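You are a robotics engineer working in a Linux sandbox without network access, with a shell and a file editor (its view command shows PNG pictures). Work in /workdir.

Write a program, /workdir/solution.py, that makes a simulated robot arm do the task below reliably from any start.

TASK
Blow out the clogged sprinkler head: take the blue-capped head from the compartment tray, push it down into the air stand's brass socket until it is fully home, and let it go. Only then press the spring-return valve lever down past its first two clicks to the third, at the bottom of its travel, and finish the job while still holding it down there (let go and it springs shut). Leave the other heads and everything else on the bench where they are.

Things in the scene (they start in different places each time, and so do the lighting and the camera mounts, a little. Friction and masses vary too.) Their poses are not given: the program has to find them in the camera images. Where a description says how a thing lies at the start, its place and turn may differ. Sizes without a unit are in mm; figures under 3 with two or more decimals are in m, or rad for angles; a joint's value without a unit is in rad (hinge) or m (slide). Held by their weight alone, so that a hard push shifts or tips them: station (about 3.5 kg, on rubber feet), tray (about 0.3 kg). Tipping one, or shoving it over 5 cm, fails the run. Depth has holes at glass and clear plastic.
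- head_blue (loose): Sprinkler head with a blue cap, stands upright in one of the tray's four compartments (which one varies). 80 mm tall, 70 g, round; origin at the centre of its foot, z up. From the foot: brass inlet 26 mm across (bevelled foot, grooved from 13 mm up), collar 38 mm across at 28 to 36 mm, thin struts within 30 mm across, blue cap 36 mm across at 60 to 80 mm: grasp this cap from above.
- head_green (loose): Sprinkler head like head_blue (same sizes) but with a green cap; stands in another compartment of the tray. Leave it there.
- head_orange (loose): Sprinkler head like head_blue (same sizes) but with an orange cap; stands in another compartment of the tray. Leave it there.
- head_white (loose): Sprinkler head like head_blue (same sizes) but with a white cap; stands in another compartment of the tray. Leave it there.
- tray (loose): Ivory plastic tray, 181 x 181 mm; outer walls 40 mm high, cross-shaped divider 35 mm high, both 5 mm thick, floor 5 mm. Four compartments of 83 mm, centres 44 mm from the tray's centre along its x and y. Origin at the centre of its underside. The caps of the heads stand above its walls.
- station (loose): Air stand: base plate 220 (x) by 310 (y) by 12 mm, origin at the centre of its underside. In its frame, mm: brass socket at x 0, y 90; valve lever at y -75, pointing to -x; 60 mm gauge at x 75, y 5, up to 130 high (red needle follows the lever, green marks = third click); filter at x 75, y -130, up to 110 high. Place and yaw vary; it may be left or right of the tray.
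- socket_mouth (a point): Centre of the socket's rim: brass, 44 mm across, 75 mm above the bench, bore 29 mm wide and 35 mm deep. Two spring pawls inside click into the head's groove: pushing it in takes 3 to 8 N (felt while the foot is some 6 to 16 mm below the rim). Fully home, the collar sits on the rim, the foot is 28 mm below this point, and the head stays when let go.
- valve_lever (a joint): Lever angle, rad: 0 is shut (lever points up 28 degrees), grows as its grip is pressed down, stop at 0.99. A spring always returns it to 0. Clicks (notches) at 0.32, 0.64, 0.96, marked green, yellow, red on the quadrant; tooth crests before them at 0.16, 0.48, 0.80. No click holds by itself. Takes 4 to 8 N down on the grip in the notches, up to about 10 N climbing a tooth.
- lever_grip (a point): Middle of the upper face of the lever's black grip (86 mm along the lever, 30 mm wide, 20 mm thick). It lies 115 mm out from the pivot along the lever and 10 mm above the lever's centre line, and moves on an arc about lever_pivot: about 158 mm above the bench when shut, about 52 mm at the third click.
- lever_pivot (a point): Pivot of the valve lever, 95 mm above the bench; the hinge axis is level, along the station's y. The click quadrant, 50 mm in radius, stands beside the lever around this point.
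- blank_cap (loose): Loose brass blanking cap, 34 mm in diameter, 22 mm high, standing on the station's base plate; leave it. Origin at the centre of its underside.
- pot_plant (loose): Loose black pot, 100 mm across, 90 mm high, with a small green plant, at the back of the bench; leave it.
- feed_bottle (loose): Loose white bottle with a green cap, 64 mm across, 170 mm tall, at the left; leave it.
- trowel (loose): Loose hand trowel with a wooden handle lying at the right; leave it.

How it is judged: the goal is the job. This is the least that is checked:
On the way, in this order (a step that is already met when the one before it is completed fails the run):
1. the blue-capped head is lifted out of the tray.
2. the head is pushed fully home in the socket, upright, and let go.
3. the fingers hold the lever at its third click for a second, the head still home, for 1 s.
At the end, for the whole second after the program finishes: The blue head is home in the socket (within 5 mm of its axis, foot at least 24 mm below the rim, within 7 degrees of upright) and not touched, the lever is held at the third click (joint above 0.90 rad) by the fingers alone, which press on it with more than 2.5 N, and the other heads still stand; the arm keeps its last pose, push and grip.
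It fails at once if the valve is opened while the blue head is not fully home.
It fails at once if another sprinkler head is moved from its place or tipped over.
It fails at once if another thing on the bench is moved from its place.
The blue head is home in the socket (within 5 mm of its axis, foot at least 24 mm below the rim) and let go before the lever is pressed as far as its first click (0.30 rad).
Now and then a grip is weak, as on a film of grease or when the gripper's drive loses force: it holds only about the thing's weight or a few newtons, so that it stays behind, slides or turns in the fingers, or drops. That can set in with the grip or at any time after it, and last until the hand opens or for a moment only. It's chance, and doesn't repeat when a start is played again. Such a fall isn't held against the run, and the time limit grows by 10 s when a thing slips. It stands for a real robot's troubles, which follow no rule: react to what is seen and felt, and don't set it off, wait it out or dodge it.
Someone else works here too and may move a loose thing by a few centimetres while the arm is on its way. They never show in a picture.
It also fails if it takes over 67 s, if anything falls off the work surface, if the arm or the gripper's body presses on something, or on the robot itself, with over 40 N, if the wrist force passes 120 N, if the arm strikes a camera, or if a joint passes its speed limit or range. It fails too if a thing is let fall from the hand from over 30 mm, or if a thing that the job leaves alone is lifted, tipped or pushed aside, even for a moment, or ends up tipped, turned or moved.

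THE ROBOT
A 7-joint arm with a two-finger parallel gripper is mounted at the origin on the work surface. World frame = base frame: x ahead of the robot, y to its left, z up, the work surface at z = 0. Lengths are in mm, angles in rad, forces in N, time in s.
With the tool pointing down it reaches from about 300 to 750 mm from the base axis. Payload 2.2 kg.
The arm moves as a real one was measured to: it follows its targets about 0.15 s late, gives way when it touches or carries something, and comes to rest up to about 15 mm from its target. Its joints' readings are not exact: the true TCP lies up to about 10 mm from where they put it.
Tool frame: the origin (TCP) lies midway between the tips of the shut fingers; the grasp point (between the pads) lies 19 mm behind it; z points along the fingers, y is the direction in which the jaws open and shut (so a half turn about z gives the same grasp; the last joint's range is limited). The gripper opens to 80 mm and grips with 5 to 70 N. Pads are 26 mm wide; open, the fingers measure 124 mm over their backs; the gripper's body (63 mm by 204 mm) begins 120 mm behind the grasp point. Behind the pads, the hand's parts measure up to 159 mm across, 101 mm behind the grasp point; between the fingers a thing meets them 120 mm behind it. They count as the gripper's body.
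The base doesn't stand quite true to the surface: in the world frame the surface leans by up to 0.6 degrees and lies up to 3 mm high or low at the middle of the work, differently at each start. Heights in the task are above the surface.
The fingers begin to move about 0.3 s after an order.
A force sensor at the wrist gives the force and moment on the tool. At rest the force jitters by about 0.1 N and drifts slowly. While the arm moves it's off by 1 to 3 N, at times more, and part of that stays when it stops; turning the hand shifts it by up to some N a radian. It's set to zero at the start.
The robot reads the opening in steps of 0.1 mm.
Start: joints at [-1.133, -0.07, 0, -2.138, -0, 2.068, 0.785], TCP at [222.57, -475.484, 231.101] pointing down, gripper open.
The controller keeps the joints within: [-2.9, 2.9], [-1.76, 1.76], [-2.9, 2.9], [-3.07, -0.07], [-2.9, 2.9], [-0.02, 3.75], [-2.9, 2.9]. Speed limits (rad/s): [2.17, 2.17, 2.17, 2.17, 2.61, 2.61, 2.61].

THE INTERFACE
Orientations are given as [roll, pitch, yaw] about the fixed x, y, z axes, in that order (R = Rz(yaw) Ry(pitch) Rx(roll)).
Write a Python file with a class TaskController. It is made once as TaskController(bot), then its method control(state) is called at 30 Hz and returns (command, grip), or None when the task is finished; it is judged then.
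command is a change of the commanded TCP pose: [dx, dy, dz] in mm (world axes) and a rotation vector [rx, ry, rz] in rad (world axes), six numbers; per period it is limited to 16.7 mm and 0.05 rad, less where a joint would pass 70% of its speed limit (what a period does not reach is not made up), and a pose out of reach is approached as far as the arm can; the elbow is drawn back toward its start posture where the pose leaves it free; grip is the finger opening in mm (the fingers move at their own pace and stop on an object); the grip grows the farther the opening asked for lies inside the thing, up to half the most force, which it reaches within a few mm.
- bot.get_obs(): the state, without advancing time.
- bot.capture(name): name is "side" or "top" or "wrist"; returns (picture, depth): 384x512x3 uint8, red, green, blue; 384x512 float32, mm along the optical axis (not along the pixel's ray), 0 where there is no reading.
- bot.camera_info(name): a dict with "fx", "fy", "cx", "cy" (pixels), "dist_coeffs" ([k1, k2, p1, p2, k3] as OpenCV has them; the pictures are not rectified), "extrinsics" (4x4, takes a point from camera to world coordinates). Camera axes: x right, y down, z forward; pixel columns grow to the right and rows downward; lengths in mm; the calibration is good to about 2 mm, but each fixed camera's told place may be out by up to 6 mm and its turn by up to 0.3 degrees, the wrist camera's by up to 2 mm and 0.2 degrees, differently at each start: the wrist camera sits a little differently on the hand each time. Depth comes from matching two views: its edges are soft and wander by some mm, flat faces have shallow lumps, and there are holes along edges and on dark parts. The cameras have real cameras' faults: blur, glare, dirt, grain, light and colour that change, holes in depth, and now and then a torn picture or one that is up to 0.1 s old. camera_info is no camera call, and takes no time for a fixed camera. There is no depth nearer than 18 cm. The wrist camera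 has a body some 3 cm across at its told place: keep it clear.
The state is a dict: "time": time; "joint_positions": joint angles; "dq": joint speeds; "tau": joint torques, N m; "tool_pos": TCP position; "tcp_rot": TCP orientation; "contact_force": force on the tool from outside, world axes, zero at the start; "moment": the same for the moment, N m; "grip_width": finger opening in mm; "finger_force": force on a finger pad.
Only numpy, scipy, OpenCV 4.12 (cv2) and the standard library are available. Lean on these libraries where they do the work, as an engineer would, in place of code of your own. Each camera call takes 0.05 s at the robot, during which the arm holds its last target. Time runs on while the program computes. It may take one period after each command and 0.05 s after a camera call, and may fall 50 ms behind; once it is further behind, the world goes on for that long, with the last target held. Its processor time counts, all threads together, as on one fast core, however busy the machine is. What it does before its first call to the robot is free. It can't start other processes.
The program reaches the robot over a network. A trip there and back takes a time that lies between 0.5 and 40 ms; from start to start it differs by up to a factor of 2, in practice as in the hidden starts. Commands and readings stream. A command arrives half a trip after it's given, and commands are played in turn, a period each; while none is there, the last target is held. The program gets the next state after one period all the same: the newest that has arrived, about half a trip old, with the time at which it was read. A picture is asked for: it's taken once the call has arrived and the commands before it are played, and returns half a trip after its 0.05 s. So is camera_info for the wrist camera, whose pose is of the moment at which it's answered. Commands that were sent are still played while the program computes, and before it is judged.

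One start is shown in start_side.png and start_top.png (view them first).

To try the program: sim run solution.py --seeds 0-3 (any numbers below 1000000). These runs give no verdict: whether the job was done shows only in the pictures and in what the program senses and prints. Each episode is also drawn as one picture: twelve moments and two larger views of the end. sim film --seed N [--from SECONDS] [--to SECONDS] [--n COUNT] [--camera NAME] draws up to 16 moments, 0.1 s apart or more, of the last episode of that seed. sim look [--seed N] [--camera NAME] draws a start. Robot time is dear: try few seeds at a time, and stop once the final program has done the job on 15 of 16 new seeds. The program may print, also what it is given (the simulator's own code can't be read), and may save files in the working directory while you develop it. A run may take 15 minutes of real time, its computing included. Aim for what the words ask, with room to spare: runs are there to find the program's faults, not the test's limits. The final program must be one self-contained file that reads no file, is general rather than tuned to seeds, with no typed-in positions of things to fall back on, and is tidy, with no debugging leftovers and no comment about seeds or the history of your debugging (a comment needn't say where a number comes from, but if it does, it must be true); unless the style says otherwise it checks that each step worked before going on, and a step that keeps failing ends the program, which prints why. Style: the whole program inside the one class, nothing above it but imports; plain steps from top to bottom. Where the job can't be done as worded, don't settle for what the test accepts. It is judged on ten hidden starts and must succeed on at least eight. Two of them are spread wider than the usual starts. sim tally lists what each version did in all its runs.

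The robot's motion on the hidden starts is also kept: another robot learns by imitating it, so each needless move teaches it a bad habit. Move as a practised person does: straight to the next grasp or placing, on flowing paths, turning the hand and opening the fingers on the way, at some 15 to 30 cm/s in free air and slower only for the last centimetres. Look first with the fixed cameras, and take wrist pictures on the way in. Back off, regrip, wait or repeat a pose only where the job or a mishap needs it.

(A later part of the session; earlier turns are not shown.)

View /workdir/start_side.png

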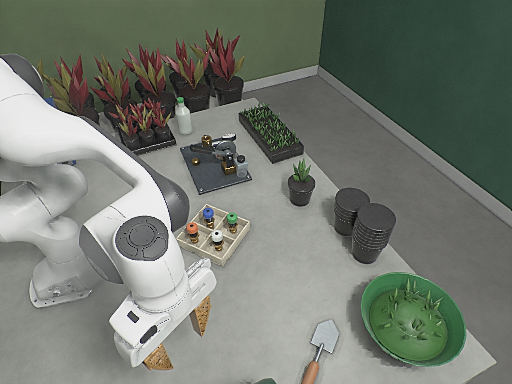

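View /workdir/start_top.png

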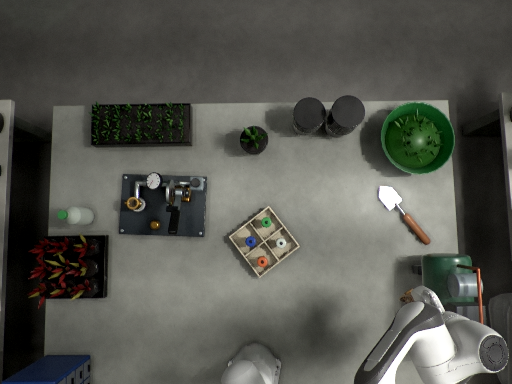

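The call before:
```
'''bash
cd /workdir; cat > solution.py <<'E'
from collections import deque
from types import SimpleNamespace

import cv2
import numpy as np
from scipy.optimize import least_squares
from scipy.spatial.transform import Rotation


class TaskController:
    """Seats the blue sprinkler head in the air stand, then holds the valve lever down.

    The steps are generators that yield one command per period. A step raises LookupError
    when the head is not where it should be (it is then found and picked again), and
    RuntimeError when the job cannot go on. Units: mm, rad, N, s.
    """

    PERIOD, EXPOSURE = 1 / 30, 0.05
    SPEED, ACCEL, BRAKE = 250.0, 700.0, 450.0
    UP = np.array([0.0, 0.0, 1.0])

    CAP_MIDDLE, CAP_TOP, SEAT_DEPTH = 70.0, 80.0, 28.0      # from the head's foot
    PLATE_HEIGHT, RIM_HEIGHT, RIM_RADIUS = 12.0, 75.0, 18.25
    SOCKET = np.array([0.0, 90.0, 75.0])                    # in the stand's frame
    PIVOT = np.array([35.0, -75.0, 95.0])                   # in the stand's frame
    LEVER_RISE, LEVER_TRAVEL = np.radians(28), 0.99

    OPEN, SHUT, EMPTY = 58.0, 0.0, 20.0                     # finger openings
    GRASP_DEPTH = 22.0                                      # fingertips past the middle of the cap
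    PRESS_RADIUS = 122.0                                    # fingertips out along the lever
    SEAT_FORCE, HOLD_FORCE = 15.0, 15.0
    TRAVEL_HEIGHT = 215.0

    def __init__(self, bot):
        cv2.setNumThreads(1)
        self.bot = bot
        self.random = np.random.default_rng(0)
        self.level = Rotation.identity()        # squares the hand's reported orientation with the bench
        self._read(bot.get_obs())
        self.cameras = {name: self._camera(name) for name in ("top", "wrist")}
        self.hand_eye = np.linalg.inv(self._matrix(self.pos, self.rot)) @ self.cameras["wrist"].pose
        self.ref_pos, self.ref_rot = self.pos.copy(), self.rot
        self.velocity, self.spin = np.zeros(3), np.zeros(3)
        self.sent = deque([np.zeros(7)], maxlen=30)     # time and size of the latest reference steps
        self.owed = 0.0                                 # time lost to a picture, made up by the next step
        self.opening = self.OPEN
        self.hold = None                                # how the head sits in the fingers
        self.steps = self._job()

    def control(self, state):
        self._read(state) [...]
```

```text
seed 0: ran (19.37 s, 0.1 s of it while the program computed)
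  peaks (forces smoothed over 0.04 s; joint_speed as a share of its limit): {'wrist_N': 19.88, 'joint_speed': 0.32}
  printed:
    0.06 _find_head [([443.32, 254.38,  82.16]), (74.67)]
    0.06 _find_stand (True, 4.6, (([675.19, -31.86,  79.71]), -12))
    3.44 _find_head [([445.33, 249.15,  82.35]), (75.49)]
    3.66 _find_head [([444.61, 249.91,  82.6 ]), (75.52)]
    3.92 _find_head [([443.78, 250.68,  81.91]), (75.47)]
    5.07 _measure_grasp ((cap=([ -2.23,   1.07, -22.96]), turn=0.0), ([ -1.44,  -0.37, -21.79]))
    7.12 _update_hold (cap=([ -2.23,   1.76, -22.3 ]), turn=0.0)
    7.12 _update_socket (True, ([678.17, -40.03,  82.03]), ([ 678.1 , -208.7 ,  102.03]))
    7.63 _update_hold (cap=([ -2.23,   1.39, -20.96]), turn=0.0)
    7.63 _update_socket (True, ([678.92, -40.9 ,  82.15]), ([ 678.85, -209.57,  102.15]))
    8.03 _update_hold (cap=([ -2.23,   1.29, -20.93]), turn=0.0)
    8.03 _update_socket (True, ([678.68, -40.59,  82.06]), ([ 678.61, -209.26,  102.06]))
    8.7 s: the foot did not find the bore.
    9.44 _update_hold (cap=([ -2.23,   1.16, -21.15]), turn=0.0)
    9.44 _update_socket (True, ([678.82, -40.36,  82.28]), ([ 678.75, -209.03,  102.28]))
    9.89 _update_hold (cap=([ -2.23,   1.14, -21.15]), turn=0.0)
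    9.89 _update_socket (True, ([678.72, -40.63,  82.07]), ([ 678.65, -209.3 ,  102.07]))
    13.02 _find_head [([677.44, -41.03, 125.02]), (117.91)]
    14.47 _update_lever (True, ([ 677.89, -208.81,  100.73]), ([ 567.33, -185.31,   55.68]))
    Done: the head is home and the lever is held at its stop.
    KEY 471.48 [ 563.6  -180.05   50.65] [-9.86  2.33 13.39]
seed 1: ran (17.77 s, 0.11 s of it while the program computed)
  peaks (forces smoothed over 0.04 s; joint_speed as a share of its limit): {'wrist_N': 20.72, 'joint_speed': 0.32}
  printed:
    0.05 _find_head [([ 572.98, -155.5 ,   72.63]), (73.56)]
    0.05 _find_stand (True, 4.9, (([535.35, 391.56,  75.66]), 12))
    2.32 _find_head [([ 583.5, -167.9,   79.5]), (75.01)]
    2.50 _find_head [([ 582.84, -167.88,   79.37]), (74.98)]
    2.78 _find_head [([ 581.96, -167.68,   79.26]), (74.96)]
    3.87 _measure_grasp ((cap=([ -1.16,  -2.07, -23.22]), turn=0.0), ([ -0.94,  -2.04, -23.07]))
    6.72 _update_hold (cap=([ -1.16,  -1.66, -21.62]), turn=0.0)
    6.72 _update_socket (True, ([550.95, 379.91,  79.4 ]), ([619.49, 225.79,  99.4 ]))
    7.81 _update_hold (cap=([ -1.16,  -0.86, -20.55]), turn=0.0)
    7.81 _update_socket (True, ([549.27, 382.37,  79.82]), ([617.81, 228.25,  99.82]))
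    8.09 _update_hold (cap=([ -1.16,  -1.94, -21.55]), turn=0.0)
    8.09 _update_socket (True, ([549.08, 382.59,  79.84]), ([617.62, 228.47,  99.84]))
    11.07 _find_head [([547.71, 382.49, 122.31]), (117.16)]
    12.50 _update_lever (True, ([624.19, 227.67,  99.97]), ([513.63, 204.17,  54.91]))
    Done: the head is home and the lever is held at its stop.
    KEY 464.06 [513.27 205.84  52.05] [-8.84 -0.42 13.82]
seed 2: ran (13.2 s, 0.1 s of it while the program computed)
  peaks (forces smoothed over 0.04 s; joint_speed as a share of its limit): {'wrist_N': 3.94, 'joint_speed': 0.31}
  printed:
    0.06 _find_head [([545.73, 240.13,  79.84]), (73.28)]
    0.06 _find_stand (True, 4.8, (([ 545.44, -172.13,   77.88]), -12))
    3.51 _find_head [([546.2 , 237.44,  78.82]), (75.19)]
    3.76 _find_head [([545.49, 238.11,  79.1 ]), (75.1)]
    3.98 _find_head [([546.05, 239.32,  78.61]), (75.04)]
    5.2 s: the fingers missed the cap.
    6.02 _find_head [([553.16, 248.09,  79.81]), (75.07)]
    6.11 _find_head [([552.93, 246.86,  79.96]), (75.12)]
    6.19 _find_head [([553.61, 247.15,  79.92]), (75.14)]
    6.94 _find_head [([553.51, 248.47,  79.82]), (75.07)]
    8.1 s: the fingers missed the cap.
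    8.95 _find_head [([568.1 , 246.54,  80.59]), (75.57)]
    9.03 _find_head [([565.31, 246.33,  80.48]), (75.37)]
    9.12 _find_head [([562.18, 256.38,  80.76]), (75.61)]
    9.84 _find_head [([562.04, 251.61,  80.31]), (75.34)]
    11.0 s: the fingers missed the cap.
    11.85 _find_head None
    11.90 _find_head None
    Gave up: the blue head is nowhere to be seen.
    KEY 461.73 [559.58 250.03 145.19] [0.17 0.24 0.32]
seed 3: ran (16.68 s, 0.1 s of it while the program computed)
  peaks (forces smoothed over 0.04 s; joint_speed as a share of its limit): {'wrist_N': 19.58, 'joint_speed': 0.35}
  printed:
    0.05 _find_head [([ 475.64, -312.89,   72.9 ]), (74.06)]
    0.05 _find_stand (True, 5.3, (([443.46, 404.14,  73.46]), 4))
    1.61 _find_head [([ 476.47, -315.65,   75.54]), (75.27)]
    1.82 _find_head [([ 476.22, -315.43,   75.64]), (75.05)]
    2.11 _find_head [([ 476.95, -315.06,   75.83]), (75.05)]
    3.23 _measure_grasp ((cap=([  1.63,  -0.74, -20.96]), turn=0.0), ([  0.32,  -1.27, -20.94]))
    6.68 _update_hold (cap=([  1.63,  -0.53, -19.86]), turn=0.0)
    6.68 _update_socket (True, ([452.56, 403.9 ,  77.1 ]), ([498.98, 241.75,  97.1 ]))
    7.63 _update_hold (cap=([  1.63,  -0.57, -19.63]), turn=0.0)
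    7.63 _update_socket (True, ([452.28, 404.75,  77.55]), ([498.71, 242.6 ,  97.55]))
    7.95 _update_hold (cap=([  1.63,  -0.53, -19.61]), turn=0.0)
    7.95 _update_socket (True, ([452.12, 405.12,  77.61]), ([498.55, 242.97,  97.61]))
    10.33 _find_head [([452.62, 404.93, 120.68]), (117.34)]
    11.68 _update_lever (True, ([497.28, 243.3 ,  96.51]), ([384.53, 235.41,  51.45]))
    Done: the head is home and the lever is held at its stop.
    KEY 464.74 [379.81 236.    44.44] [-10.    -3.82  11.82]
seed 0 drawn, picture: /workdir/pics/film_15_0.png
seed 1 drawn, picture: /workdir/pics/film_15_1.png
seed 2 drawn, picture: /workdir/pics/film_15_2.png
seed 3 drawn, picture: /workdir/pics/film_15_3.png
4 run
0.00 [ 222.5 -475.3  229.5] [-0.2 -0.7  0.2] [ 0.0  0.0 -0.2] F [0.0 0.0 0.0] 80.5 0 _pick_head:95
0.26 [ 222.5 -475.3  229.5] [-2.2 -7.1  2.3] [ 0.0  0.0 -1.9] F [-0.0  0.1  0.1] 80.5 0 _pick_head:95
0.36 [ 222.6 -474.9  229.1] [ -5.9 -19.6   5.7] [ 0.1  0.0 -5.3] F [-0.7 -0.3  0.9] 80.5 0 _pick_head:95
0.46 [ 224.7 -470.0  225.6] [ -9.8 -34.2   6.5] [ 0.4  0.3 -9.1] F [-0.7 -1.2  0.9] 80.5 0 _pick_head:95
0.56 [ 229.8 -456.6  219.3] [-11.9 -44.6   2.6] [  1.1   0.8 -11.7] F [-1.3 -0.5 -0.9] 74.3 0 _pick_head:95
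0.66 [ 237.3 -435.3  214.0] [-11.6 -47.2  -1.6] [  1.7   1.4 -12.6] F [-0.8 -0.4 -0.5] 64.8 0 _pick_head:95
0.76 [ 245.4 -410.9  212.9] [-10.7 -46.7  -2.3] [  1.7   1.7 -12.7] F [-1.9 -1.5  0.5] 58.8 0 _pick_head:95
0.86 [ 251.7 -386.3  215.2] [-11.7 -46.0   0.2] [  1.2   1.6 -12.5] F [ 0.5 -1.4 -0.1] 58.1 0 _pick_head:95
0.96 [ 256.4 -361.9  218.1] [-14.2 -45.6   3.0] [  0.7   1.1 -11.9] F [-1.6 -0.9  0.1] 58.0 0 _pick_head:95
1.06 [ 261.1 -337.5  219.2] [-16.8 -45.1   4.2] [  0.3   0.4 -10.2] F [-1.2  0.8  0.4] 58.0 0 _pick_head:95
1.16 [ 267.1 -313.0  218.4] [-18.0 -44.5   3.4] [ 0.2 -0.1 -8.1] F [-0.8  0.1  0.1] 58.0 0 _pick_head:95
1.26 [ 274.7 -288.6  216.7] [-17.6 -44.1   1.7] [ 0.0 -0.5 -5.9] F [-1.7 -0.0 -0.2] 58.0 0 _pick_head:95
1.36 [ 283.4 -264.7  215.4] [-16.2 -44.2   0.4] [-0.1 -0.6 -3.8] F [-1.2  1.6 -1.1] 58.0 0 _pick_head:95
1.46 [ 292.7 -241.9  214.6] [-14.1 -45.3  -0.4] [-0.3 -0.8 -1.9] F [-1.0 -0.4 -0.8] 58.0 0 _pick_head:95
1.56 [ 302.2 -219.7  214.3] [-11.9 -47.0  -0.7] [-0.4 -1.0  0.3] F [-1.7  0.3  0.2] 58.0 0 _pick_head:95
1.66 [ 311.2 -197.8  214.2] [-10.1 -49.0  -0.8] [-0.6 -1.3  2.0] F [-0.7 -0.5  0.5] 58.0 0 _pick_head:95
1.76 [ 320.0 -175.3  214.2] [ -8.5 -50.5  -0.8] [-0.9 -1.5  2.7] F [-1.2 -0.2 -0.8] 58.0 0 _pick_head:95
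1.86 [ 327.4 -150.9  214.3] [ -8.4 -50.0  -0.7] [-1.0 -1.4  2.6] F [-0.1 -1.4 -0.4] 58.0 0 _pick_head:95
1.96 [ 333.3 -125.5  214.9] [ -9.7 -48.5  -0.1] [-0.9 -1.2  2.1] F [-0.1 -1.2 -0.3] 58.0 0 _pick_head:95
2.06 [ 338.7 -100.2  215.5] [-11.6 -47.2   0.5] [-0.8 -0.9  1.4] F [-0.7 -0.1  0.3] 58.0 0 _pick_head:95
2.16 [343.7 -75.8 215.1] [-13.8 -46.6   0.1] [-0.7 -0.8  0.8] F [-1.6 -0.1 -0.3] 58.0 0 _pick_head:95
2.26 [348.5 -51.9 213.8] [-16.3 -46.7  -1.2] [-0.7 -0.8  0.2] F [-0.5  0.1  0.3] 58.0 0 _pick_head:95
2.36 [353.6 -28.6 214.1] [-18.4 -47.3  -0.9] [-0.7 -0.9 -0.1] F [-1.6 -0.1 -0.7] 58.0 0 _pick_head:95
2.46 [360.0  -5.2 216.1] [-19.2 -47.8   1.1] [-0.7 -1.1 -0.3] F [-1.4 -0.2 -0.5] 58.0 0 _pick_head:95
2.56 [367.1  18.6 218.0] [-19.4 -47.9   3.0] [-0.7 -1.2 -0.4] F [-1.2 -0.3  0.6] 58.0 0 _pick_head:95
2.66 [374.2  42.6 218.8] [-19.5 -47.9   3.8] [-0.5 -0.9 -0.4] F [-1.0 -0.2  0.1] 58.0 0 _pick_head:95
2.76 [381.3  66.7 218.5] [-19.7 -47.7   3.5] [-0.2 -0.4 -0.3] F [-0.2  0.9 -1.0] 58.0 0 _pick_head:95
2.86 [388.2  91.8 217.5] [-20.0 -46.5   2.5] [ 0.3  0.2 -0.3] F [-0.9 -0.9  0.3] 58.0 0 _pick_head:95
2.96 [395.6 117.8 216.6] [-19.7 -43.8   3.8] [ 0.9  0.8 -0.3] F [-1.3 -0.3  0.5] 58.0 0 _pick_head:98
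3.06 [404.0 143.2 215.6] [-17.7 -39.8  11.8] [ 1.4  1.0 -0.4] F [-0.6 -0.1  1.3] 58.0 0 _pick_head:98
3.16 [412.3 165.7 212.3] [-15.1 -36.4  23.4] [ 1.3  0.9 -0.3] F [-1.2 -0.0  0.4] 58.0 0 _pick_head:98
3.26 [419.4 185.0 203.1] [-13.0 -33.3  30.1] [ 0.9  0.7 -0.3] F [-0.2  0.3  1.3] 58.0 0 _pick_head:98
3.36 [425.2 201.5 187.9] [-12.1 -33.1  34.9] [ 0.4  0.6 -0.2] F [-1.0 -0.8 -0.1] 58.0 0 _pick_head:99/_glance:324
3.51 [432.7 222.7 161.8] [ -9.2 -23.0  26.8] [-0.0  0.6 -0.1] F [-0.2  1.1 -1.4] 58.0 0 _pick_head:98
3.61 [437.3 234.2 146.3] [ -8.3 -16.8  30.2] [ 0.0  0.7 -0.1] F [-0.9  0.4 -1.5] 58.0 0 _pick_head:98
3.76 [443.3 246.8 125.3] [-2.0 -4.0 18.8] [ 0.1  0.6 -0.1] F [-0.7  0.4  0.1] 58.0 0 _pick_head:98
3.86 [445.9 250.0 113.6] [ 1.7 -0.4 20.0] [ 0.2  0.5 -0.1] F [-0.7  0.1 -0.4] 58.0 0 _pick_head:104
4.02 [448.4 251.7  99.7] [ 4.4  1.1 14.1] [ 0.3  0.4 -0.2] F [-1.0  0.4  0.1] 58.0 0 _pick_head:104
4.12 [448.5 252.2  92.8] [ 4.6  1.5 15.2] [ 0.3  0.1 -0.1] F [-0.3 -0.7  0.3] 58.0 0 _pick_head:104
4.22 [447.1 252.4  85.1] [ 3.3  1.7 15.2] [ 0.3 -0.3 -0.1] F [-0.6 -0.6  0.6] 58.0 0 _pick_head:104
4.32 [445.3 252.0  77.1] [ 1.5  1.3 12.2] [ 0.3 -0.7 -0.1] F [-1.0  0.0 -0.1] 58.0 0 _pick_head:104
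4.42 [443.9 251.1  69.7] [0.1 0.5 7.7] [ 0.3 -1.1 -0.0] F [-1.7  0.2 -0.3] 58.0 0 _pick_head:108
4.52 [443.6 250.4  64.5] [-0.2 -0.3  3.8] [ 0.3 -1.4 -0.0] F [-1.1 -0.2 -0.6] 58.0 0 _pick_head:108
4.62 [444.1 250.2  62.0] [ 0.3 -0.4  1.8] [ 0.4 -1.5 -0.0] F [-1.1 -0.4 -0.3] 58.0 0 _pick_head:108
4.72 [444.9 250.2  61.3] [ 1.1 -0.5  1.3] [ 0.4 -1.7 -0.0] F [-1.0 -0.2 -0.0] 58.0 0 _pick_head:108
4.82 [445.1 250.2  60.9] [ 1.3 -0.5  1.0] [ 0.3 -1.7 -0.0] F [-1.0 -0.1 -0.0] 51.8 0 _pick_head:108
4.92 [445.1 250.0  60.6] [ 1.3 -0.7  0.6] [ 0.2 -1.8  0.0] F [-0.9 -0.0  0.1] 42.3 0 _pick_head:108
5.02 [445.1 249.8  60.2] [ 1.3 -0.9 -0.5] [ 0.1 -1.8  0.1] F [-1.2 -0.1  1.5] 32.6 35 _carry_head:116
5.17 [445.7 249.8  60.1] [ 1.9 -0.9 -7.5] [ 0.1 -1.9  0.1] F [-2.1 -0.6  5.0] 32.6 35 _carry_head:116
5.27 [445.7 250.0  60.4] [  1.9  -0.7 -21.3] [ 0.1 -1.9  0.0] F [-1.1 -0.6 -0.2] 32.6 35 _carry_head:116
5.37 [446.6 251.2  62.6] [  2.8   0.6 -40.0] [ 0.4 -2.0 -0.6] F [-1.6 -0.4 -2.2] 32.6 35 _carry_head:116
5.47 [451.3 254.4  73.3] [  7.6   3.7 -50.3] [ 1.2 -2.6 -1.2] F [-1.6 -0.2 -2.7] 32.6 35 _carry_head:116
5.57 [455.0 255.4  94.4] [ 10.7   5.3 -46.7] [ 1.4 -2.8 -1.3] F [-1.0 -0.7 -1.2] 32.6 35 _carry_head:117
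5.67 [455.1 254.3 121.1] [  6.6   9.5 -35.6] [ 1.1 -2.8 -1.1] F [0.5 0.3 0.4] 32.6 35 _carry_head:117
5.77 [451.9 250.8 145.4] [ -5.1  16.3 -24.5] [ 0.7 -2.6 -0.8] F [-0.6  0.1  0.4] 32.6 35 _carry_head:117
5.87 [450.7 242.3 163.7] [-18.4  22.5 -15.2] [ 0.3 -2.4 -0.5] F [-1.8  0.1  0.2] 32.6 35 _carry_head:117
5.97 [455.6 228.2 176.3] [-28.0  26.1  -6.0] [ 0.1 -2.2 -0.3] F [-0.9  0.5  1.2] 32.6 35 _carry_head:117
6.07 [465.9 211.4 183.4] [-33.3  28.4   2.5] [ 0.2 -2.0 -0.2] F [-1.5  1.0  0.4] 32.6 35 _carry_head:117
6.17 [478.9 193.3 185.7] [-36.2  29.7   5.6] [ 0.3 -1.9 -0.2] F [-2.0 -0.6  0.7] 32.6 35 _carry_head:117
6.27 [493.8 176.1 183.5] [-37.2  31.8   3.7] [ 0.6 -1.7 -0.2] F [-2.5 -0.9 -0.5] 32.6 35 _carry_head:117
6.37 [510.3 160.0 180.3] [-36.5  35.1   0.5] [ 0.8 -1.4 -0.1] F [-1.7 -0.5 -1.3] 32.6 35 _carry_head:117
6.47 [527.9 144.0 178.5] [-34.7  38.4  -1.2] [ 1.0 -1.2 -0.1] F [-1.8 -0.4 -1.1] 32.6 35 _carry_head:117
6.57 [545.7 126.6 178.4] [-32.7  40.4  -1.3] [ 1.1 -1.1 -0.1] F [-2.0 -0.8 -1.1] 32.6 35 _carry_head:117
6.67 [562.8 107.6 179.0] [-31.5  40.7  -0.7] [ 1.1 -1.1 -0.1] F [ 0.3 -0.1 -0.9] 32.6 35 _carry_head:117
6.77 [579.0  87.5 179.6] [-31.1  40.0  -0.1] [ 1.0 -1.1 -0.1] F [-0.9 -0.4 -1.1] 32.6 35 _carry_head:117
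6.87 [594.6  67.3 180.0] [-31.1  38.7   0.2] [ 0.9 -1.1 -0.1] F [-0.7 -0.1  0.6] 32.6 35 _carry_head:117
6.97 [609.9  47.3 180.1] [-29.2  35.0   0.4] [ 0.7 -1.2 -0.1] F [-1.0 -0.2 -0.5] 32.6 35 _carry_head:117
7.07 [624.8  28.1 180.0] [-31.8  37.3   1.6] [ 0.6 -1.2 -0.0] F [-1.2 -0.6 -0.1] 32.6 35 _enter_socket:129
7.22 [644.6   3.9 179.1] [-21.7  24.9   6.6] [ 0.3 -1.2  0.1] F [-1.1  0.1 -0.8] 32.6 35 _enter_socket:129
7.32 [655.5  -8.3 177.1] [-16.8  20.1  10.3] [ 0.2 -1.1  0.1] F [-0.4  0.1  0.0] 32.6 35 _enter_socket:129
7.42 [665.0 -18.8 171.6] [-11.4  14.6   8.3] [ 0.0 -1.0  0.2] F [-1.3 -0.4 -0.0] 32.6 35 _enter_socket:129
7.52 [672.1 -26.0 164.3] [-6.6 10.4  2.6] [-0.0 -0.8  0.2] F [-0.6 -0.5 -1.2] 32.6 35 _enter_socket:129
7.67 [679.6 -31.9 158.7] [-1.5  7.5  1.6] [-0.1 -0.7  0.1] F [-1.0 -0.1 -1.7] 32.6 35 _enter_socket:129
7.77 [682.2 -34.0 158.8] [1.0 5.8 7.7] [-0.1 -0.8  0.1] F [-0.8  0.1 -0.4] 32.6 35 _enter_socket:130
7.87 [682.5 -35.8 157.4] [ 1.1  4.1 12.2] [-0.1 -0.7  0.1] F [-0.8 -0.1  0.1] 32.6 35 _enter_socket:130
7.97 [681.2 -37.3 152.9] [-0.0  2.6 15.4] [-0.1 -0.3  0.1] F [-1.0 -0.2 -0.2] 32.6 35 _enter_socket:136
8.12 [678.4 -38.4 142.7] [-2.8  1.5  6.7] [-0.1  0.6  0.0] F [-1.3 -0.2 -0.7] 32.6 35 _enter_socket:136
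8.22 [677.6 -38.4 138.3] [-3.5  1.4  2.9] [-0.1  0.8  0.0] F [-1.2 -0.1 -0.8] 32.6 35 _enter_socket:136
8.32 [679.0 -38.5 136.7] [-2.1  1.3  1.5] [-0.1  0.5 -0.0] F [-1.2 -0.8 -0.3] 32.6 35 _enter_socket:136
8.43 [681.4 -38.7 135.7] [0.3 1.1 2.7] [-0.1 -0.0 -0.0] F [-1.1 -0.3 -0.3] 32.6 35 _enter_socket:138
8.53 [683.2 -38.9 134.0] [2.1 0.9 4.9] [-0.2 -0.5 -0.0] F [-1.0  0.2 -0.5] 32.6 35 _enter_socket:138
8.62 [683.8 -39.0 130.6] [2.7 0.8 5.6] [-0.2 -0.9 -0.0] F [-0.8 -0.9 -0.8] 32.6 35 _enter_socket:138
8.72 [684.6 -39.3 129.8] [3.4 0.5 4.1] [-0.2 -1.3 -0.0] F [-1.0 -0.1  4.6] 32.6 35 _enter_socket:145
8.82 [684.5 -39.4 129.8] [ 3.3  0.4 -3.6] [-0.3 -1.5 -0.0] F [-1.5  0.4  4.2] 32.6 35 _enter_socket:145
8.93 [683.7 -39.5 130.1] [  2.5   0.3 -14.0] [-0.3 -1.6  0.0] F [-1.2 -0.3  0.1] 32.6 35 _enter_socket:145
9.03 [683.9 -40.0 132.4] [  2.8  -0.2 -19.4] [-0.4 -1.7  0.1] F [-1.1 -0.4 -1.2] 32.6 35 _enter_socket:145
9.12 [685.9 -40.4 139.3] [  4.7  -0.6 -17.4] [-0.5 -2.3  0.1] F [-0.8 -0.3 -0.7] 32.6 35 _enter_socket:145
9.22 [687.7 -40.6 148.0] [  6.6  -0.8 -11.3] [-0.6 -2.9  0.1] F [-1.0 -0.4 -1.0] 32.6 35 _enter_socket:145
9.32 [686.3 -40.5 154.5] [ 5.1 -0.7 -5.9] [-0.6 -2.9  0.1] F [-0.5 -0.1 -0.3] 32.6 35 _enter_socket:145
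9.47 [681.7 -40.2 158.7] [ 0.6 -0.4 -0.2] [-0.5 -2.3  0.1] F [-1.1 -0.4 -0.4] 32.6 35 _enter_socket:130
9.57 [680.3 -40.1 158.9] [-0.9 -0.4  6.1] [-0.5 -2.1  0.1] F [-0.6 -0.3 -0.9] 32.6 35 _enter_socket:130
9.68 [678.8 -40.0 158.3] [-2.4 -0.3 11.4] [-0.5 -1.8  0.1] F [-0.9 -0.6 -0.1] 32.6 35 _enter_socket:130
9.78 [677.8 -40.0 155.7] [-3.5 -0.3 14.8] [-0.5 -1.5  0.1] F [-0.9 -0.2 -0.1] 32.6 35 _enter_socket:130
9.93 [675.2 -39.9 146.0] [-6.0 -0.0 11.0] [-0.4 -0.7  0.1] F [-0.8  0.1 -0.8] 32.6 35 _enter_socket:136
10.03 [673.1 -39.8 138.8] [-8.0  0.1  3.9] [-0.4 -0.1  0.1] F [-1.2  0.7 -2.1] 32.6 35 _enter_socket:136
10.12 [672.0 -39.8 134.9] [-9.1  0.2 -0.1] [-0.4  0.3  0.1] F [-0.8  0.2 -1.6] 32.6 35 _enter_socket:136
10.22 [672.3 -39.8 134.8] [-8.8  0.2 -0.2] [-0.4  0.2  0.1] F [-1.5  0.2 -0.7] 32.6 35 _enter_socket:136
10.32 [674.6 -39.9 136.1] [-6.5  0.1  1.2] [-0.4 -0.1  0.1] F [-0.7 -0.2 -0.4] 32.6 35 _enter_socket:136
10.43 [676.8 -40.0 136.8] [-4.3 -0.1  1.8] [-0.4 -0.5  0.1] F [-0.8 -0.1 -0.5] 32.6 35 _enter_socket:136
10.53 [678.7 -40.2 136.4] [-2.4 -0.2  1.5] [-0.5 -0.8  0.1] F [-1.1 -0.2 -0.5] 32.6 35 _enter_socket:136
10.62 [680.0 -40.2 135.4] [-1.1 -0.2  2.6] [-0.5 -1.0  0.1] F [-0.8 -0.3 -0.6] 32.6 35 _enter_socket:138
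10.72 [680.9 -40.3 134.4] [-0.2 -0.3  5.6] [-0.5 -1.2  0.2] F [-0.9 -0.4 -0.4] 32.6 35 _enter_socket:138
10.82 [681.5 -40.3 132.4] [ 0.3 -0.4  7.6] [-0.5 -1.2  0.2] F [-1.1 -0.7 -0.4] 32.6 35 _enter_socket:138
10.93 [681.9 -40.4 128.8] [ 0.8 -0.4  8.0] [-0.5 -1.2  0.2] F [-1.5 -1.0  0.7] 32.6 35 _enter_socket:138
11.03 [681.0 -41.2 125.1] [-0.2 -1.3  7.2] [-0.6 -0.9  0.2] F [-2.0 -1.2 -0.1] 32.6 35 _enter_socket:140
11.12 [681.6 -42.2 122.0] [ 0.4 -2.2  8.2] [-0.7 -0.9  0.2] F [-2.3 -1.3  3.6] 32.6 35 _push_home:154
11.22 [681.8 -42.2 121.3] [ 0.7 -2.3 11.5] [-0.7 -0.9  0.2] F [-2.6 -1.0  4.7] 32.6 35 _push_home:154
11.32 [681.8 -42.2 120.0] [ 0.7 -2.3 14.2] [-0.7 -0.9  0.2] F [-3.1 -0.7  4.4] 32.6 35 _push_home:154
11.43 [681.6 -42.2 115.6] [ 0.5 -2.2 13.8] [-0.7 -0.7  0.2] F [-2.4 -1.0  1.4] 32.6 35 _push_home:154
11.53 [681.7 -42.0 108.6] [ 0.5 -2.0 10.8] [-0.6 -0.6  0.2] F [-2.2  1.3 -1.1] 32.6 35 _push_home:154
11.62 [681.7 -41.3 102.0] [ 0.5 -1.3  8.2] [-0.6 -0.5  0.3] F [-7.3  1.0 17.0] 32.6 35 _push_home:154
11.72 [682.1 -41.2 102.3] [ 0.9 -1.2 12.5] [-0.6 -0.6  0.3] F [-3.8 -0.1  6.7] 32.6 35 _push_home:154
11.82 [682.0 -41.2 102.1] [ 0.8 -1.2 16.3] [-0.6 -0.6  0.3] F [-4.7  0.3 10.6] 32.6 35 _push_home:154
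11.93 [681.9 -41.2 101.9] [ 0.8 -1.2 20.1] [-0.6 -0.6  0.3] F [-5.7  0.4 14.4] 32.6 35 _push_home:154
12.03 [681.8 -41.2 101.7] [ 0.5 -0.8 19.3] [-0.6 -0.6  0.3] F [-6.5  0.5 18.0] 32.6 35 _release_head:160
12.12 [681.8 -41.1 101.7] [ 0.2 -0.3 12.3] [-0.6 -0.6  0.3] F [-6.7  0.6 19.1] 32.6 35 _release_head:160
12.22 [681.9 -41.2 101.9] [ 0.1 -0.1  6.4] [-0.6 -0.6  0.3] F [-6.1  0.7 14.8] 32.6 35 _release_head:160
12.32 [682.7 -41.2 101.9] [ 0.8 -0.1  2.9] [-0.6 -0.8  0.3] F [-1.2  0.2  0.8] 36.0 0 _release_head:160
12.43 [684.4 -41.5  99.8] [ 2.6 -0.3 -2.0] [-0.6 -1.0  0.3] F [-1.1  0.2 -0.5] 45.1 0 _release_head:162
12.53 [684.9 -41.7  99.1] [  3.1  -0.5 -11.3] [-0.7 -1.1  0.2] F [-1.2  0.1  0.2] 54.7 0 _release_head:162
12.62 [685.9 -41.9 100.1] [  4.1  -0.7 -25.7] [-0.7 -1.3  0.2] F [-1.3 -0.0 -0.8] 57.6 0 _release_head:162
12.72 [689.6 -42.1 106.7] [  7.7  -1.0 -36.2] [-0.7 -1.9  0.2] F [-1.3 -0.3 -1.3] 58.0 0 _release_head:162
12.82 [694.9 -42.5 122.3] [ 13.1  -1.4 -37.5] [-0.7 -3.0  0.2] F [-0.7 -0.2 -1.2] 58.0 0 _release_head:162
12.93 [694.7 -42.6 143.4] [ 12.8  -1.4 -34.9] [-0.7 -3.2  0.2] F [-0.4 -0.9 -0.5] 58.0 0 _release_head:164/_glance:324
13.08 [687.8 -42.0 175.4] [  8.9   3.3 -19.8] [-0.7 -2.7  0.1] F [-0.0 -0.1  1.9] 58.0 0 _press_lever:183
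13.18 [684.2 -42.4 188.3] [ 11.5  11.8 -17.4] [-0.6 -2.4  0.1] F [-1.0  0.7  0.7] 58.0 0 _press_lever:183
13.28 [679.6 -46.2 197.0] [ 16.0  21.1 -14.5] [-0.6 -1.9 -0.3] F [-0.8  0.8 -0.4] 58.0 0 _press_lever:183
13.38 [673.6 -55.9 204.0] [21.7 28.0 -7.7] [-0.5 -1.4 -0.9] F [-0.6  0.9 -0.3] 54.6 0 _press_lever:183
13.48 [666.6 -71.8 209.5] [28.5 31.9  1.9] [-0.6 -0.9 -1.1] F [-1.2  1.2  1.0] 45.6 0 _press_lever:183
13.58 [655.5 -91.5 209.7] [31.4 32.2  4.9] [-0.7 -0.4 -1.1] F [-0.2  0.2  0.8] 35.7 0 _press_lever:183
13.68 [ 637.6 -112.0  205.6] [25.7 29.1  2.0] [-0.6  0.8 -0.9] F [ 0.2 -0.1 -0.1] 25.7 0 _press_lever:183
13.78 [ 619.2 -130.7  202.9] [17.2 24.7 -0.2] [-0.5  1.6 -0.6] F [-1.4 -1.1  0.3] 15.6 0 _press_lever:183
13.88 [ 605.5 -145.7  203.5] [11.5 20.9  0.5] [-0.5  1.4 -0.2] F [-2.1 -1.5 -0.5] 5.7 0 _press_lever:183
13.98 [ 595.6 -156.4  205.2] [ 7.7 19.0  4.5] [-0.6  0.6  0.1] F [-1.8 -0.6  1.5] 0.8 0 _press_lever:184
14.08 [ 588.2 -164.2  205.9] [ 4.4 17.1 10.2] [-0.5 -0.2  0.3] F [-1.4  0.2  1.7] 0.5 0 _press_lever:184
14.18 [ 582.7 -171.0  202.9] [ 1.4 14.0 11.4] [-0.5 -0.9  0.4] F [-1.6  0.1  1.1] 0.5 0 _press_lever:184
14.28 [ 579.0 -176.8  196.3] [-0.9 10.0  7.0] [-0.4 -1.3  0.4] F [-1.2 -0.4  0.1] 0.5 0 _press_lever:184
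14.38 [ 576.8 -181.0  190.5] [-2.3  7.0  2.5] [-0.4 -1.6  0.3] F [-1.2 -0.9 -0.5] 0.5 0 _press_lever:185/_glance:324
14.53 [ 576.4 -184.4  189.0] [-0.9  3.7  7.1] [-0.4 -1.8  0.2] F [-0.8 -0.3  0.4] 0.5 0 _press_lever:198
14.63 [ 576.3 -184.8  188.4] [ 2.8  2.2 16.5] [-0.4 -1.9  0.2] F [-0.8 -0.5  0.7] 0.5 0 _press_lever:198
14.73 [ 574.3 -184.1  183.4] [ 4.6  1.8 21.3] [-0.4 -1.8  0.2] F [-0.8 -0.6  1.3] 0.5 0 _press_lever:198
14.83 [ 570.5 -183.1  173.4] [ 4.3  2.0 21.0] [-0.3 -1.8  0.2] F [-1.7  0.1  3.7] 0.5 2 _press_lever:198
14.93 [ 567.9 -182.5  165.6] [ 4.6  2.0 23.0] [-0.4 -1.9  0.2] F [-1.7  0.1  7.1] 0.5 3 _press_lever:198
15.03 [ 564.6 -181.6  158.1] [ 3.7  2.3 25.2] [-0.3 -1.9  0.2] F [-1.8  0.2  6.7] 0.5 3 _press_lever:198
15.13 [ 560.6 -180.5  148.7] [ 1.3  3.1 25.5] [-0.3 -1.9  0.2] F [-2.4  0.8  5.2] 0.5 2 _press_lever:198
15.23 [ 557.3 -179.5  138.2] [-1.3  3.9 24.3] [-0.3 -1.9  0.2] F [-1.2  0.8  4.2] 0.5 2 _press_lever:198
15.33 [ 555.0 -178.8  128.2] [-3.5  4.6 23.4] [-0.3 -1.9  0.2] F [-2.9  1.1  6.5] 0.5 4 _press_lever:198
15.43 [ 553.8 -178.4  120.5] [-5.3  5.2 24.6] [-0.2 -1.8  0.3] F [-2.5  0.8  7.3] 0.5 3 _press_lever:198
15.53 [ 553.0 -178.1  112.6] [-7.4  5.7 25.4] [-0.2 -1.8  0.3] F [-3.4  0.7  6.9] 0.5 3 _press_lever:198
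15.63 [ 552.6 -177.9  103.5] [-9.5  6.3 24.8] [-0.2 -1.8  0.3] F [-3.1  0.8  6.5] 0.5 3 _press_lever:198
15.73 [ 552.9 -178.0   94.1] [-11.3   6.7  23.5] [-0.2 -1.7  0.3] F [-3.4  1.4  7.3] 0.5 4 _press_lever:198
15.83 [ 553.7 -178.1   85.5] [-12.1   6.9  21.3] [-0.1 -1.6  0.3] F [-4.6  1.7  9.2] 0.5 5 _press_lever:198
15.93 [ 554.6 -178.2   78.9] [-12.2   7.0  19.3] [-0.2 -1.6  0.3] F [-4.6  1.4  8.2] 0.5 5 _press_lever:198
16.03 [ 555.8 -178.4   73.0] [-12.1   7.0  16.9] [-0.2 -1.7  0.3] F [-3.9  1.0  8.1] 0.5 4 _press_lever:198
16.13 [ 557.0 -178.7   67.9] [-12.0   7.0  14.8] [-0.2 -1.8  0.3] F [-3.7  1.1  7.1] 0.5 4 _press_lever:198
16.23 [ 558.1 -178.9   64.0] [-12.0   7.0  13.7] [-0.3 -1.9  0.3] F [-3.7  1.0  6.7] 0.5 4 _press_lever:198
16.33 [ 559.0 -179.1   61.1] [-12.4   7.1  13.4] [-0.3 -2.0  0.3] F [-3.8  1.0  6.8] 0.5 4 _press_lever:198
16.43 [ 559.9 -179.3   58.6] [-12.8   7.2  13.4] [-0.3 -2.0  0.4] F [-4.5  0.5  7.2] 0.5 4 _press_lever:198
16.53 [ 560.8 -179.5   56.4] [-13.2   7.3  13.6] [-0.2 -1.9  0.4] F [-4.7  1.3  8.0] 0.5 4 _press_lever:198
16.63 [ 561.6 -179.6   54.5] [-13.7   7.4  13.8] [-0.2 -1.8  0.4] F [-4.7  1.2  7.9] 0.5 4 _press_lever:198
16.73 [ 562.5 -179.8   52.4] [-14.1   7.4  13.7] [-0.2 -1.8  0.4] F [-4.9  1.6  8.1] 0.5 4 _press_lever:198
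16.83 [ 563.4 -180.1   50.6] [-14.2   7.4  13.5] [-0.1 -1.8  0.4] F [-8.3  2.2 13.5] 0.5 8 _press_lever:198
16.93 [ 563.5 -180.1   50.6] [-14.2   7.5  13.9] [-0.1 -1.8  0.4] F [-9.4  2.2 14.0] 0.5 8 _press_lever:198
17.03 [ 563.6 -180.1   50.6] [-14.0   7.4  13.6] [-0.1 -1.8  0.3] F [-9.6  2.2 14.1] 0.5 8 _press_lever:198
17.13 [ 563.5 -180.0   50.5] [-13.7   7.4  13.1] [-0.1 -1.8  0.3] F [-9.6  2.2 14.1] 0.5 8 _press_lever:198
17.23 [ 563.5 -180.0   50.5] [-13.3   7.3  12.5] [-0.1 -1.8  0.3] F [-9.6  2.0 14.2] 0.5 8 _press_lever:198
17.33 [ 563.6 -180.1   50.6] [-12.9   7.2  12.0] [-0.0 -1.8  0.3] F [-9.6  2.2 14.1] 0.5 8 _press_lever:198
17.43 [ 563.5 -180.1   50.5] [-12.5   7.1  11.3] [-0.0 -1.8  0.3] F [-9.6  2.1 14.1] 0.5 8 _press_lever:198
17.53 [ 563.5 -180.0   50.5] [-12.1   7.1  10.7] [-0.0 -1.8  0.3] F [-9.6  2.1 14.0] 0.5 8 _press_lever:198
17.63 [ 563.5 -180.0   50.5] [-11.7   7.0  10.1] [ 0.0 -1.8  0.3] F [-9.6  2.2 14.0] 0.5 8 _press_lever:198
17.73 [ 563.5 -180.0   50.5] [-11.3   6.9   9.5] [ 0.0 -1.8  0.3] F [-9.7  2.2 14.0] 0.5 8 _press_lever:198
17.83 [ 563.5 -180.0   50.5] [-11.0   6.8   8.8] [ 0.0 -1.8  0.3] F [-9.7  2.1 14.1] 0.5 8 _press_lever:198
17.93 [ 563.6 -180.0   50.6] [-10.6   6.7   8.3] [ 0.0 -1.8  0.3] F [-9.7  2.2 13.8] 0.5 8 _press_lever:198
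18.03 [ 563.6 -180.1   50.6] [-10.2   6.6   7.8] [ 0.1 -1.8  0.3] F [-9.8  2.1 13.4] 0.5 8 _press_lever:198
```

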